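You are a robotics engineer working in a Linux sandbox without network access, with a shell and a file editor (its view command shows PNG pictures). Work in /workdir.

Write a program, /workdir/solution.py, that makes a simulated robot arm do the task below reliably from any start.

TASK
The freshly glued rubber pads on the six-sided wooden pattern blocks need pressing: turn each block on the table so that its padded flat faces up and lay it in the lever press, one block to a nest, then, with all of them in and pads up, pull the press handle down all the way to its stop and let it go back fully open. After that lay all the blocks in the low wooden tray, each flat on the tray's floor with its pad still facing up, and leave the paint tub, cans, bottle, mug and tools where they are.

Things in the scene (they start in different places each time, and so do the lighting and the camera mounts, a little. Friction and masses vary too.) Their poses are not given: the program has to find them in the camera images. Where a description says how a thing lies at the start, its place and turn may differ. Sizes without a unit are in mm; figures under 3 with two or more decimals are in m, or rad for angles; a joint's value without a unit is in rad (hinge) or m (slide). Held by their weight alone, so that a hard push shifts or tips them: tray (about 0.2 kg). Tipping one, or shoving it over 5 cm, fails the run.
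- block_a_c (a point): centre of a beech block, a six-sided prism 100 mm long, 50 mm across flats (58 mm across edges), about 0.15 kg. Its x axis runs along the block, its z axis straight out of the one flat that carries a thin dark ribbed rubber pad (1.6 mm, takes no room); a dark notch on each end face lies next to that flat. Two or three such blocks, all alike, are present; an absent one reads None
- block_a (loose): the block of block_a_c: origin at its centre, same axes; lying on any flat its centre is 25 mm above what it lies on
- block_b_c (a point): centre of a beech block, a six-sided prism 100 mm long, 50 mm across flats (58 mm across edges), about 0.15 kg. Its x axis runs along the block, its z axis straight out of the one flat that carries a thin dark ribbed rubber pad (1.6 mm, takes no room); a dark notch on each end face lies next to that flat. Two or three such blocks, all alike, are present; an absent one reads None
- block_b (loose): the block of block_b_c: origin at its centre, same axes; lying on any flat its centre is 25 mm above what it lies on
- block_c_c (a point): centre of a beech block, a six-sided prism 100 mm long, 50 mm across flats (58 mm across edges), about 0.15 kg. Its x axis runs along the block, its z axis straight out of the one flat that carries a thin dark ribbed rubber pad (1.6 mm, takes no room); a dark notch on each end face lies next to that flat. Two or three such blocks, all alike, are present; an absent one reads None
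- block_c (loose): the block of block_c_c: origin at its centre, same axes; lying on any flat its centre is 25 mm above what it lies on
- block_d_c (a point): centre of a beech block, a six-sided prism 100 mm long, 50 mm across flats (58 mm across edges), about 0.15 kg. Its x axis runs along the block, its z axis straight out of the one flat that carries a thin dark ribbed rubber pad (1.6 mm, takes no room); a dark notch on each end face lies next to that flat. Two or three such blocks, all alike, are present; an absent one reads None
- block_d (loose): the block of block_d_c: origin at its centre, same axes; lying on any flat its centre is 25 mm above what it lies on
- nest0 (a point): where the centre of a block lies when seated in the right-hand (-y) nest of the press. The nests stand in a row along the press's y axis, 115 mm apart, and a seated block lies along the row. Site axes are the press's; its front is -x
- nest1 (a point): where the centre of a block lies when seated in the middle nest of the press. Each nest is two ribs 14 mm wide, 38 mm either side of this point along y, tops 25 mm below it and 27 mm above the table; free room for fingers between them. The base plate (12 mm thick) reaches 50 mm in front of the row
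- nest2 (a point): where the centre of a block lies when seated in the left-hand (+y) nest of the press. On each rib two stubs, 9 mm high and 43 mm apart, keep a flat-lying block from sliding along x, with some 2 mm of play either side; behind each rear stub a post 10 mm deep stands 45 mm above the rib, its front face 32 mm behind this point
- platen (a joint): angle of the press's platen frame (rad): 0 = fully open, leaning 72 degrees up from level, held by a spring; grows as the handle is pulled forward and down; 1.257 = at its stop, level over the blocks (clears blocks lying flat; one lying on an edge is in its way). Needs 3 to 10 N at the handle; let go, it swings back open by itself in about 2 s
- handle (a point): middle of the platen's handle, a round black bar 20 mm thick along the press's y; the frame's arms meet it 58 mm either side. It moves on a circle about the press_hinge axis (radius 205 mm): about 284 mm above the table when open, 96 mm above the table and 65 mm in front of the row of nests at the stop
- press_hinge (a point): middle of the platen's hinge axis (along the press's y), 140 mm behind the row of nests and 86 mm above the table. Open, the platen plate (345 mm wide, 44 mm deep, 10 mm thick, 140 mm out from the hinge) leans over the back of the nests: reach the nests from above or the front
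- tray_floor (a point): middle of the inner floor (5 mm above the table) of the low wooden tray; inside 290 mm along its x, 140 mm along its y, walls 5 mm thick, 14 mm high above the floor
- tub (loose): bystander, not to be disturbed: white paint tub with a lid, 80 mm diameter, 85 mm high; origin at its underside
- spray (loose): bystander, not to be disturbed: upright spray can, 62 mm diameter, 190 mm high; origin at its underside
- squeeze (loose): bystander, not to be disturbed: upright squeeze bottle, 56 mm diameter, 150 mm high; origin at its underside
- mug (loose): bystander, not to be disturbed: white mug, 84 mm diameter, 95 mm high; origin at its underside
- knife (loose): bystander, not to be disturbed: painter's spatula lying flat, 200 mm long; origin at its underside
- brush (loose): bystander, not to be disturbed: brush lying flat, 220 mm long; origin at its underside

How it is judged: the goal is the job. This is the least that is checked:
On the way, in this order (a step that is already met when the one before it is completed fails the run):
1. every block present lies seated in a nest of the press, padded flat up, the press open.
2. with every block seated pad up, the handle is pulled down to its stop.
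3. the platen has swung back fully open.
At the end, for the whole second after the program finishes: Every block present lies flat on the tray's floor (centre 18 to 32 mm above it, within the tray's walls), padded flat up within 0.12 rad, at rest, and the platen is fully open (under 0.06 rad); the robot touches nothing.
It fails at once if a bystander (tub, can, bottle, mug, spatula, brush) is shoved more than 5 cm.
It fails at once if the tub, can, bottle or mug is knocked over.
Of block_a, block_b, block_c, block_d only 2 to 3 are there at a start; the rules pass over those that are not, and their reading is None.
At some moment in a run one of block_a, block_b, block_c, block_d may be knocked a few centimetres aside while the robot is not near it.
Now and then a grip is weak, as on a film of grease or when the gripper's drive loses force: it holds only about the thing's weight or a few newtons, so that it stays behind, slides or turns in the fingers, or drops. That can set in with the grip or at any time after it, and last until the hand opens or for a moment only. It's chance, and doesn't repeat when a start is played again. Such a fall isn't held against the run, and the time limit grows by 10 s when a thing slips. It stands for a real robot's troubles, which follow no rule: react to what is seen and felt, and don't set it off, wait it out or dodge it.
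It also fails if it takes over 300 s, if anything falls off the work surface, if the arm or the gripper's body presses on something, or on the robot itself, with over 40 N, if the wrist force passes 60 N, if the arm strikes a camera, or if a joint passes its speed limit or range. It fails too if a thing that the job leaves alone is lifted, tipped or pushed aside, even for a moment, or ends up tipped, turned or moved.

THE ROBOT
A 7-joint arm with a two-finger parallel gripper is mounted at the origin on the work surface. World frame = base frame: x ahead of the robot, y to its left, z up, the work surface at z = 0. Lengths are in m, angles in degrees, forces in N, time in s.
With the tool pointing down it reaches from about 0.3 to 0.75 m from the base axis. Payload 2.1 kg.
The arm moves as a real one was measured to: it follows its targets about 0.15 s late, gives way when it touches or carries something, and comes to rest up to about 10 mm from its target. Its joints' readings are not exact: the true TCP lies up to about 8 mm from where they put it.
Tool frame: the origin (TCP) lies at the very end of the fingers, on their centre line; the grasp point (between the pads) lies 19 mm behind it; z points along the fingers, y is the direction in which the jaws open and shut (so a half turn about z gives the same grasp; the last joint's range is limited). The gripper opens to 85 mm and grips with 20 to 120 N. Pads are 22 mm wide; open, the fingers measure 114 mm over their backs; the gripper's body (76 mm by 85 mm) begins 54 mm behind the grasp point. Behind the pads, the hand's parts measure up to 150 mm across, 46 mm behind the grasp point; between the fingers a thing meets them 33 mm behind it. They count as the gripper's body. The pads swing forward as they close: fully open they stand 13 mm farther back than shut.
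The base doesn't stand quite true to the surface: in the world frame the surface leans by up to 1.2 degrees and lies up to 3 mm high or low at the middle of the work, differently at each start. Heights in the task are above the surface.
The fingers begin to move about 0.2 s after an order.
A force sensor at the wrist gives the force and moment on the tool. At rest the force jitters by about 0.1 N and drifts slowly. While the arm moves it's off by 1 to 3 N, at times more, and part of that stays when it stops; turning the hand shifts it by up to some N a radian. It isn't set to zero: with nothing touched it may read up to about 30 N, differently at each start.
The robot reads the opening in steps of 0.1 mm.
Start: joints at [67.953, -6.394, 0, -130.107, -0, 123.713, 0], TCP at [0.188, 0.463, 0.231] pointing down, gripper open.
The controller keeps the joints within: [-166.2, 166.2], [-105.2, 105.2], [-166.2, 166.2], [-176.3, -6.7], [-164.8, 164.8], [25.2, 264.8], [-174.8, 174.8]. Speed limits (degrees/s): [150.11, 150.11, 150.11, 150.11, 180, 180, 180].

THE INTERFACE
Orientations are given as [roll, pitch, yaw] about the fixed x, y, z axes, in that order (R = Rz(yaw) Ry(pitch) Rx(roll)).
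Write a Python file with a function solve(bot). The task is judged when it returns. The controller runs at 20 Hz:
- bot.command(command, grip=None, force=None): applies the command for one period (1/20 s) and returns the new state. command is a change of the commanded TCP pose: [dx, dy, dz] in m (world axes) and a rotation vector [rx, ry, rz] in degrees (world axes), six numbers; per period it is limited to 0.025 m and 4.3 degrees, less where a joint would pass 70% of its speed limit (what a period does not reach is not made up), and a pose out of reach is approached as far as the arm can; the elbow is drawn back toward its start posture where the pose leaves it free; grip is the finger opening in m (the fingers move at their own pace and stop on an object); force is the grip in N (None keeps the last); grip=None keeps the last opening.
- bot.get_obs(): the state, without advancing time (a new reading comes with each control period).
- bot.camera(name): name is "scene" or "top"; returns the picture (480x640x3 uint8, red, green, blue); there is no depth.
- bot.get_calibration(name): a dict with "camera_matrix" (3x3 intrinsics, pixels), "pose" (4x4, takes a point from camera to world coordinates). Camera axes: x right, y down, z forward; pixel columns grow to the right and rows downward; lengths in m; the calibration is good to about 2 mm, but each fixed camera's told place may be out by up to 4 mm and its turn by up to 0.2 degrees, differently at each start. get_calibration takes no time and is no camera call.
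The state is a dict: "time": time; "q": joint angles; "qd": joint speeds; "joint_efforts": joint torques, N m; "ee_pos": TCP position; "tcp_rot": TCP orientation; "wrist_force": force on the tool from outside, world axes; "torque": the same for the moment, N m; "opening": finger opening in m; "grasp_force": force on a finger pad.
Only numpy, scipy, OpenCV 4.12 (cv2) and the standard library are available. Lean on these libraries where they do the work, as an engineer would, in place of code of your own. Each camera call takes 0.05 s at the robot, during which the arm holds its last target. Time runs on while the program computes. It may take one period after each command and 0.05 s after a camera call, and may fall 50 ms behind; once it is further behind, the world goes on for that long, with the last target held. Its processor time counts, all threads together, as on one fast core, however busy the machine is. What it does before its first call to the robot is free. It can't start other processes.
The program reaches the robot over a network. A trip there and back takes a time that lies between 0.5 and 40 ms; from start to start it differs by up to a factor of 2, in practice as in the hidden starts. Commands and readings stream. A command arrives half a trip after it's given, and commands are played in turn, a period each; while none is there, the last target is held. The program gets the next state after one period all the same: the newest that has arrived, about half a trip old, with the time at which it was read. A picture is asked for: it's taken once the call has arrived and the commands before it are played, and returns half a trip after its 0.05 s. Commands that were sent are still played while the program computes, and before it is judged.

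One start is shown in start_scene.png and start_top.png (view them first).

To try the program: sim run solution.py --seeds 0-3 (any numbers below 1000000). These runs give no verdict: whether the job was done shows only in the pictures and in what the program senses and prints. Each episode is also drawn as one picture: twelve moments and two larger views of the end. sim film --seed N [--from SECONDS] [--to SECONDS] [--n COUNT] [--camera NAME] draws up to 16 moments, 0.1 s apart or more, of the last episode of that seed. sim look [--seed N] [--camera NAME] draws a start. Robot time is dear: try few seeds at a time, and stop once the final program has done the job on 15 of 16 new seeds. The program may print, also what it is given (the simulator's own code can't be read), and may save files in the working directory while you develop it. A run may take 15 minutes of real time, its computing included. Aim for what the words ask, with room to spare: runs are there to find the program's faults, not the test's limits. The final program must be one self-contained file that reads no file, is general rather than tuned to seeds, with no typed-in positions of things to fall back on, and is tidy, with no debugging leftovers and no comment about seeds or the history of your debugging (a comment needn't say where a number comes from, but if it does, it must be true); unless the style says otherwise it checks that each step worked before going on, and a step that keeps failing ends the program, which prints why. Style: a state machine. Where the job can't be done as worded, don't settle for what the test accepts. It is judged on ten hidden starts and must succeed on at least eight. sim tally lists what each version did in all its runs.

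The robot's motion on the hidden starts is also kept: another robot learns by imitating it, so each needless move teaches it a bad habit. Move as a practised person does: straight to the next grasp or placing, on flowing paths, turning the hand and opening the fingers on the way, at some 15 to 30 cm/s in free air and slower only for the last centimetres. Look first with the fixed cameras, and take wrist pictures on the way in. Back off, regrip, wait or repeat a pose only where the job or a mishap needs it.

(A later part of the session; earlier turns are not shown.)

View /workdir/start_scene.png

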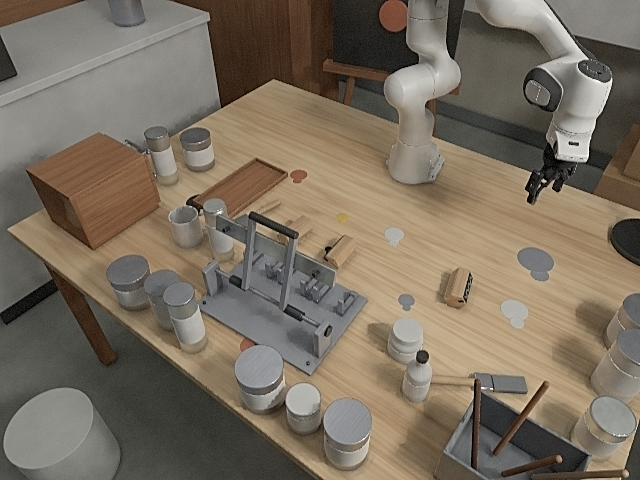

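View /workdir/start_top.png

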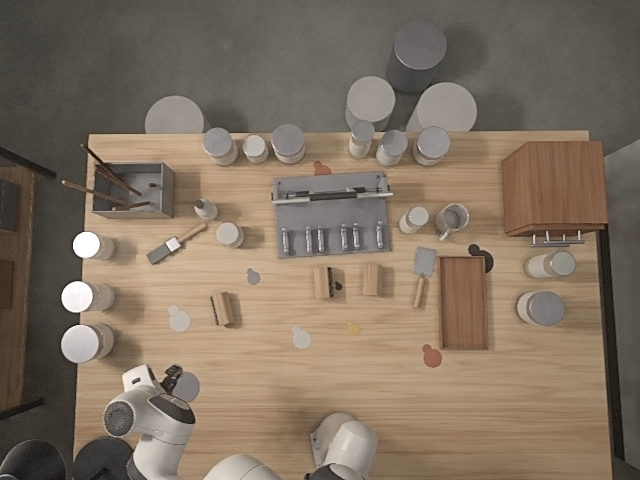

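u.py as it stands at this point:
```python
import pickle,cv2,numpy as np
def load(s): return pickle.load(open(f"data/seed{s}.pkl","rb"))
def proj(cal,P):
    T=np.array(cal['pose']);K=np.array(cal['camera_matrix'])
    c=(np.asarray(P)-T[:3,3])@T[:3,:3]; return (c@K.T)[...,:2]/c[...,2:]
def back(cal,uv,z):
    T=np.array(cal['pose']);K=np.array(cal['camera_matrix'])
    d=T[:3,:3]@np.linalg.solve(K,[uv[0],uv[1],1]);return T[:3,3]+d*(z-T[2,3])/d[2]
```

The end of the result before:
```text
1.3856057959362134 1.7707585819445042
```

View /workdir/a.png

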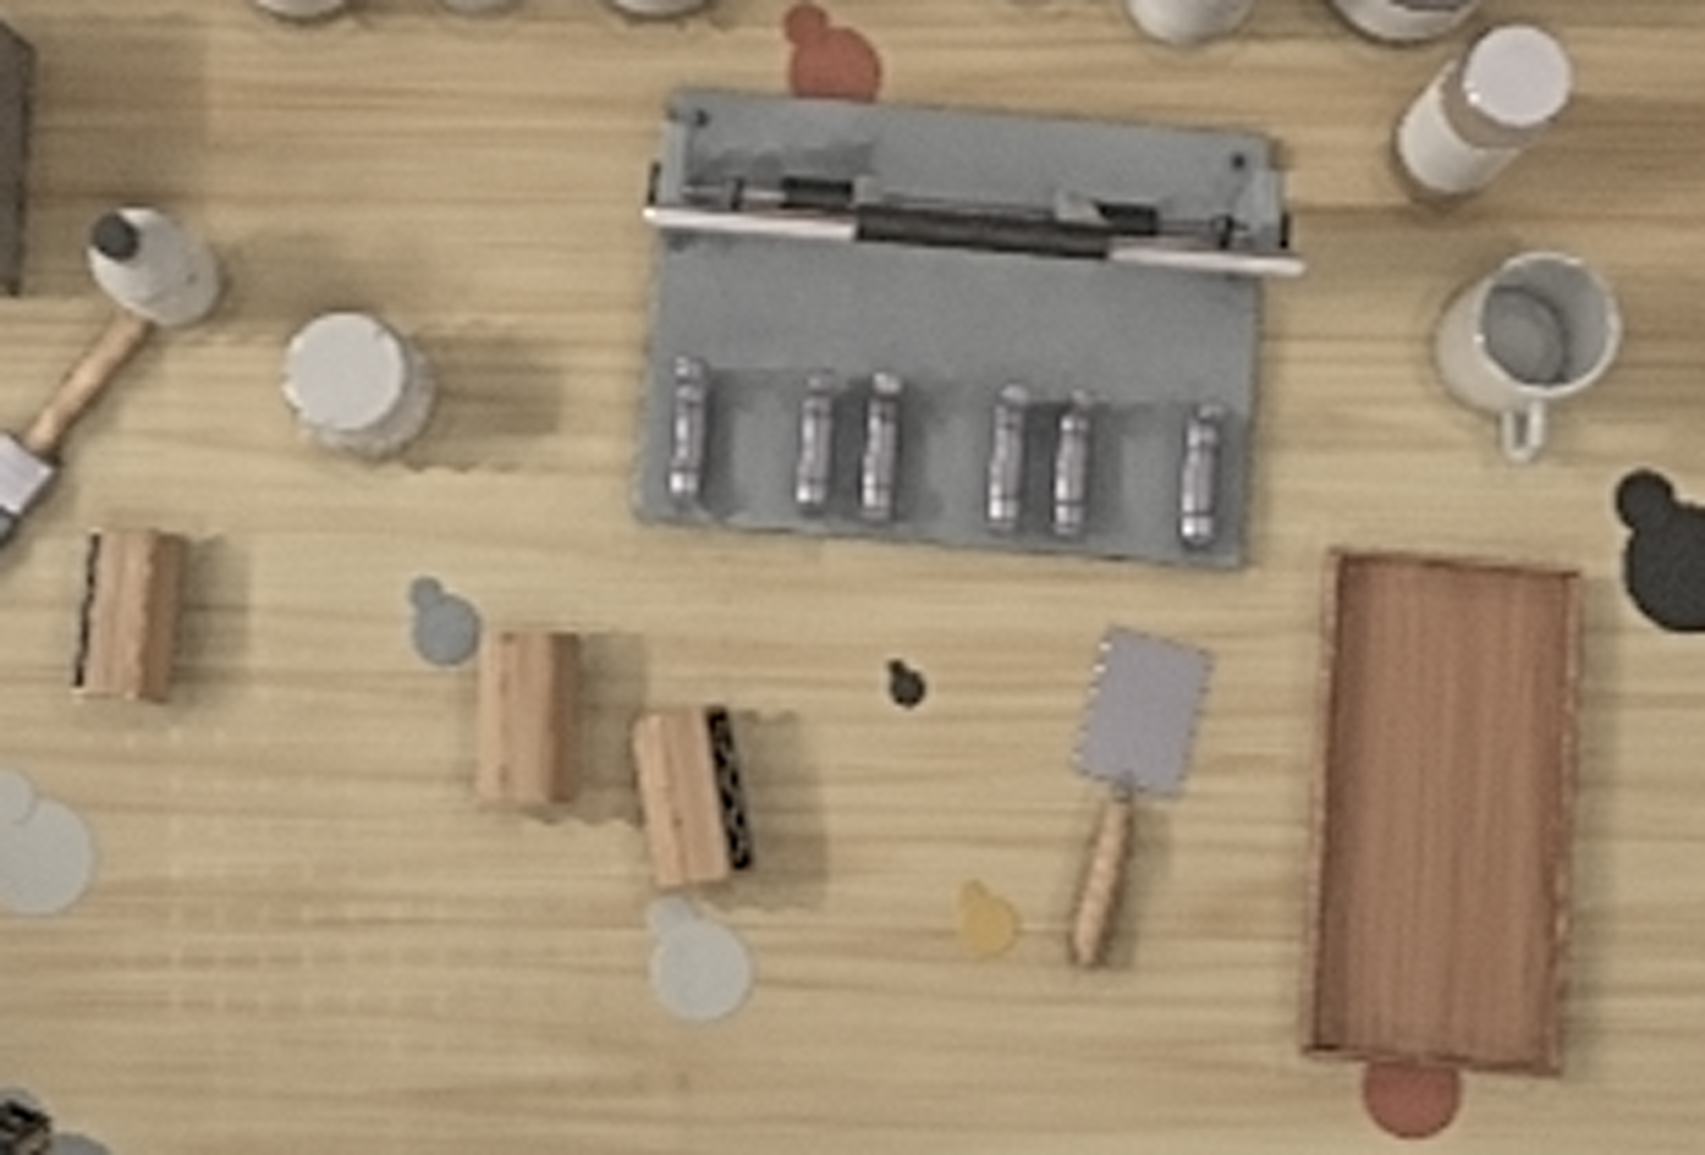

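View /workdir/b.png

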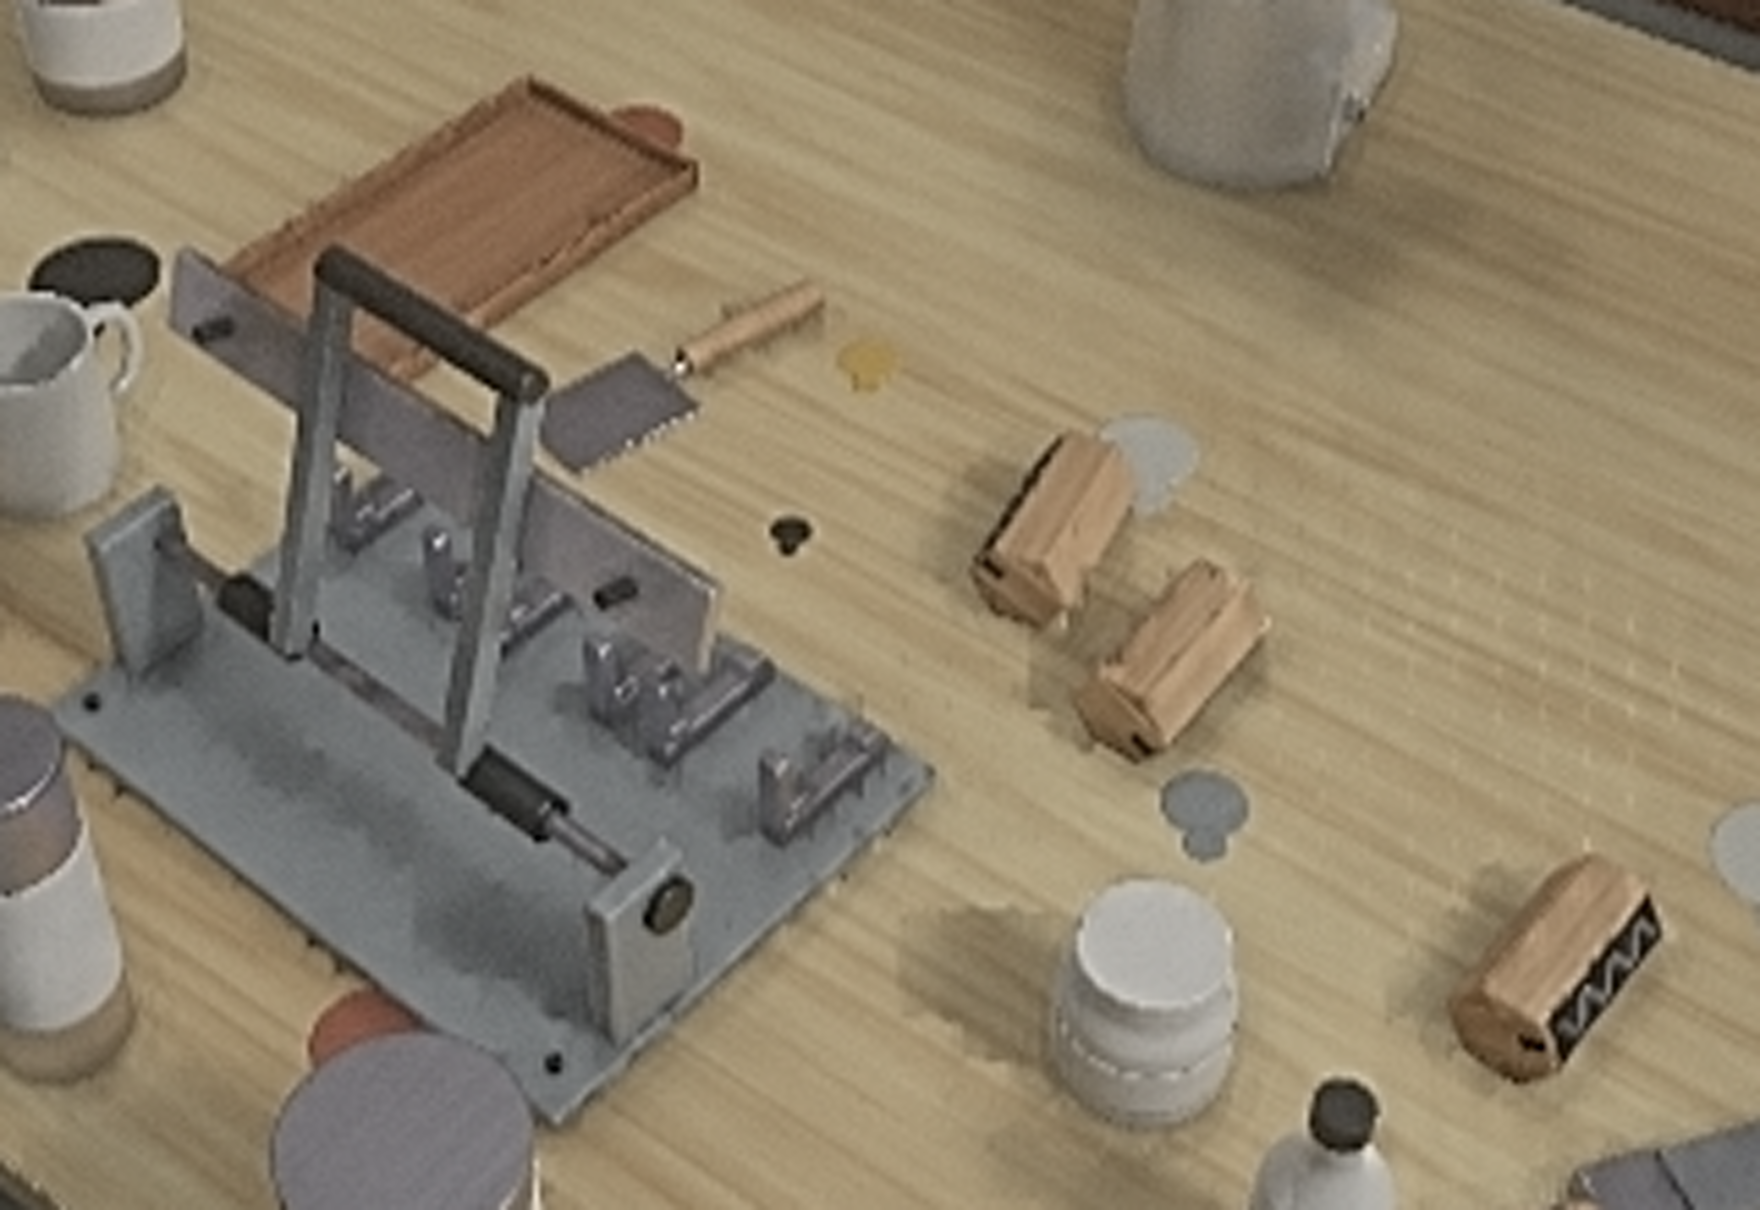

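```bash
cd /workdir; python3 - <<'E'
from u import *
for cam,box in (("top",(170,380,140,500)),("scene",(150,380,170,530))):
    ims=[]
    for s in (0,1,4,5,6,7,12,13,15,18,20,22):
        d=load(s); im=cv2.GaussianBlur(d[cam][0][box[0]:box[1],box[2]:box[3]].astype(np.float32),(0,0),.7)
        R,G,B=im[...,0],im[...,1],im[...,2]
        hue=(R-G)/np.maximum(R-B,8); sat=(R-B)/(R+5)
        h0=np.median(hue);print(cam,s,h0,np.median(sat))
        a=np.clip((hue-h0)*600+80,0,255); b=np.clip(sat*400,0,255)
        ims.append(np.hstack([a,b]).astype(np.uint8))
    cv2.imwrite(f"{cam}_f.png",cv2.resize(np.vstack([np.hstack(ims[i*2:i*2+2]) for i in range(6)]),None,fx=1.3,fy=1.3))
E
cat > t1.py <<'E'
import numpy as np, pickle
from scipy.spatial.transform import Rotation as Ro
def solve(bot):
    o=bot.get_obs(); L=[]; ims=[]
    S={'p':o['ee_pos'].copy(),'R':Ro.from_euler('xyz',o['tcp_rot'],degrees=True)}
    def step(p,R,g=None):
        o=bot.command(np.r_[p-S['p'],(R*S['R'].inv()).as_rotvec(degrees=True)],g)
        S['p'],S['R']=p,R; L.append((p,R.as_matrix(),o)); return o
    def go(p,R,T,g=None):
        p0,R0=S['p'],S['R']; n=int(T*20); rv=(R*R0.inv()).as_rotvec()
        for i in range(1,n+1):
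            t=i/n;s=t**3*(10-15*t+6*t*t); step(p0+(np.array(p)-p0)*s,Ro.from_rotvec(rv*s)*R0,g)
        for i in range(14): o=step(S['p'],S['R'])
        print('err',np.round((o['ee_pos']-S['p'])*1e3,1),np.round((Ro.from_euler('xyz',o['tcp_rot'],degrees=True)*R.inv()).as_rotvec(degrees=True),2),o['wrist_force'].round(1),o['q'].round(0),o['opening'])
        ims.append((o,bot.camera('top'),bot.camera('scene')))
    D=Ro.from_euler('x',180,degrees=True); E=lambda a,v:Ro.from_euler(a,v,degrees=True)
    go([.42,.25,.12],D,2)
    go([.42,.25,.10],E('x',30)*D,1.2,.05)
    go([.45,-.08,.12],E('y',-30)*E('z',90)*D,2)
    go([.40,-.08,.03],E('x',30)*D,2,.085)
    f0=L[-1][2]['wrist_force']
    for i in range(80):
        o=step(S['p']+[0,0,-.001],S['R']); f=o['wrist_force']-f0
        print(round(S['p'][2]*1e3,1),(o['ee_pos']*1e3).round(1),f.round(1))
        if f[2]>18:break
    go(S['p']+[0,0,.04],S['R'],1)
    pickle.dump((L,ims,{n:bot.get_calibration(n) for n in('top','scene')}),open('/workdir/data/t1.pkl','wb'))
E
sim run t1.py --seeds 1
```

View /workdir/top_f.png

View /workdir/scene_f.png

```text
top 0 0.4241745 0.26902527
top 1 0.34398842 0.27689126
top 4 0.38398033 0.2799012
top 5 0.4349413 0.27517414
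top 6 0.46848857 0.2856156
top 7 0.5011277 0.27565634
top 12 0.3728823 0.2717061
top 13 0.48951313 0.27199432
top 15 0.44640982 0.26832265
top 18 0.4556291 0.28436872
top 20 0.4189663 0.26527548
top 22 0.40577635 0.25497824
scene 0 0.35203904 0.24985862
scene 1 0.29799163 0.2630047
scene 4 0.33949965 0.27883983
scene 5 0.41378427 0.27600044
scene 6 0.43176925 0.27246884
scene 7 0.45608556 0.28565603
scene 12 0.30714044 0.26962295
scene 13 0.4268254 0.2591529
scene 15 0.40897188 0.26655716
scene 18 0.42803723 0.2882747
scene 20 0.34182405 0.2653044
scene 22 0.31276715 0.2411652
seed 1: ran (15.12 s)
  peaks (forces smoothed over 0.04 s; joint_speed as a share of its limit): {'wrist_N': 23.22, 'joint_speed': 0.54}
  printed:
    err [-4.6 -5.2  1.3] [-0.9   0.5   1.17] [-0.6 -6.9 -3.1] [  42.    1.  -11. -139.   -0.  140.   30.] 0.085386
    err [-0.7 -3.9 -2. ] [-1.35 -0.22 -0.28] [-0.6 -7.5 -4. ] [  30.    2.   -7. -146.   56.  148.  -25.] 0.050008000000000004
    err [-0.6 -1.9 -6.7] [ 1.68  3.5  -4.02] [ 0.6 -6.7 -2.6] [  27.   -9.  -40. -167.    3.  185. -102.] 0.050008000000000004
    err [-0.4  0.2 -2.6] [-0.48 -0.66  0.56] [-0.3 -7.6 -3.9] [  -4.   14.  -20. -142.   45.  133.  -62.] 0.08498700000000001
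    29.0 [400.2 -79.1  27.4] [-0.2  0.2 -0. ]
    28.0 [400.2 -79.   27.4] [-0.1 -0.   0.1]
    27.0 [400.3 -78.9  27.4] [-0.3  0.2 -0.2]
    26.0 [400.3 -78.6  27.3] [ 0.   0.2 -0.1]
    25.0 [400.4 -78.2  27.3] [-0.3  0.2  0. ]
    24.0 [400.4 -77.8  27.2] [-0.4  0.1  0.1]
    23.0 [400.5 -77.4  27.2] [-0.3  0.3 -0.1]
    22.0 [400.4 -77.   27.1] [-0.4  0.4  0. ]
    21.0 [400.4 -76.7  26.8] [-0.4  0.3  0.1]
    20.0 [400.1 -76.3  26.4] [0.  0.3 0.2]
    19.0 [399.7 -76.   25.8] [-0.2  0.3  0.5]
    18.0 [399.3 -75.7  25.1] [-0.3  0.2  0.1]
    17.0 [399.  -75.6  24.1] [-0.5  0.3  0.2]
    16.0 [398.8 -75.5  23.1] [-0.1  0.2  0.1]
    15.0 [398.5 -75.5  22. ] [-0.2  0.1 -0. ]
    14.0 [398.3 -75.4  20.9] [-0.2  0.4  0.2]
    13.0 [398.1 -75.4  19.9] [0.2 0.  2.4]
    12.0 [398.4 -75.4  19.6] [-3.3 -0.1  7.3]
    11.0 [398.3 -75.5  19.6] [-2.6  0.6  7.9]
    10.0 [398.4 -75.5  19.7] [-2.8  0.   8.7]
    9.0 [398.4 -75.5  19.7] [-2.8 -0.1  9.4]
    8.0 [398.4 -75.5  19.7] [-3.  -0.5 10.2]
    7.0 [398.4 -75.5  19.7] [-3.2 -0.4 10.8]
    6.0 [398.5 -75.6  19.7] [-3.8 -0.5 12. ]
    5.0 [398.5 -75.6  19.7] [-4.1 -0.7 12.9]
    4.0 [398.5 -75.6  19.7] [-4.4 -0.8 14. ]
    3.0 [398.5 -75.6  19.7] [-4.7 -0.7 14.9]
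    2.0 [398.6 -75.7  19.8] [-5.1 -0.7 15.6]
    1.0 [398.6 -75.7  19.8] [-5.6 -0.8 16.5]
    -0.0 [398.6 -75.7  19.8] [-5.9 -0.8 17.2]
    -1.0 [398.6 -75.7  19.8] [-6.1 -1.1 17.7]
    -2.0 [398.6 -75.7  19.8] [-6.3 -1.1 18.9]
    err [ 4.3  0.8 -4.2] [ 0.37 -0.65  0.36] [-0.6 -7.4 -4. ] [ -23.   12.   -1. -142.   40.  134.  -58.] 0.08498700000000001
seed 1 drawn, picture: /workdir/pics/film_27_1.png
1 run
```

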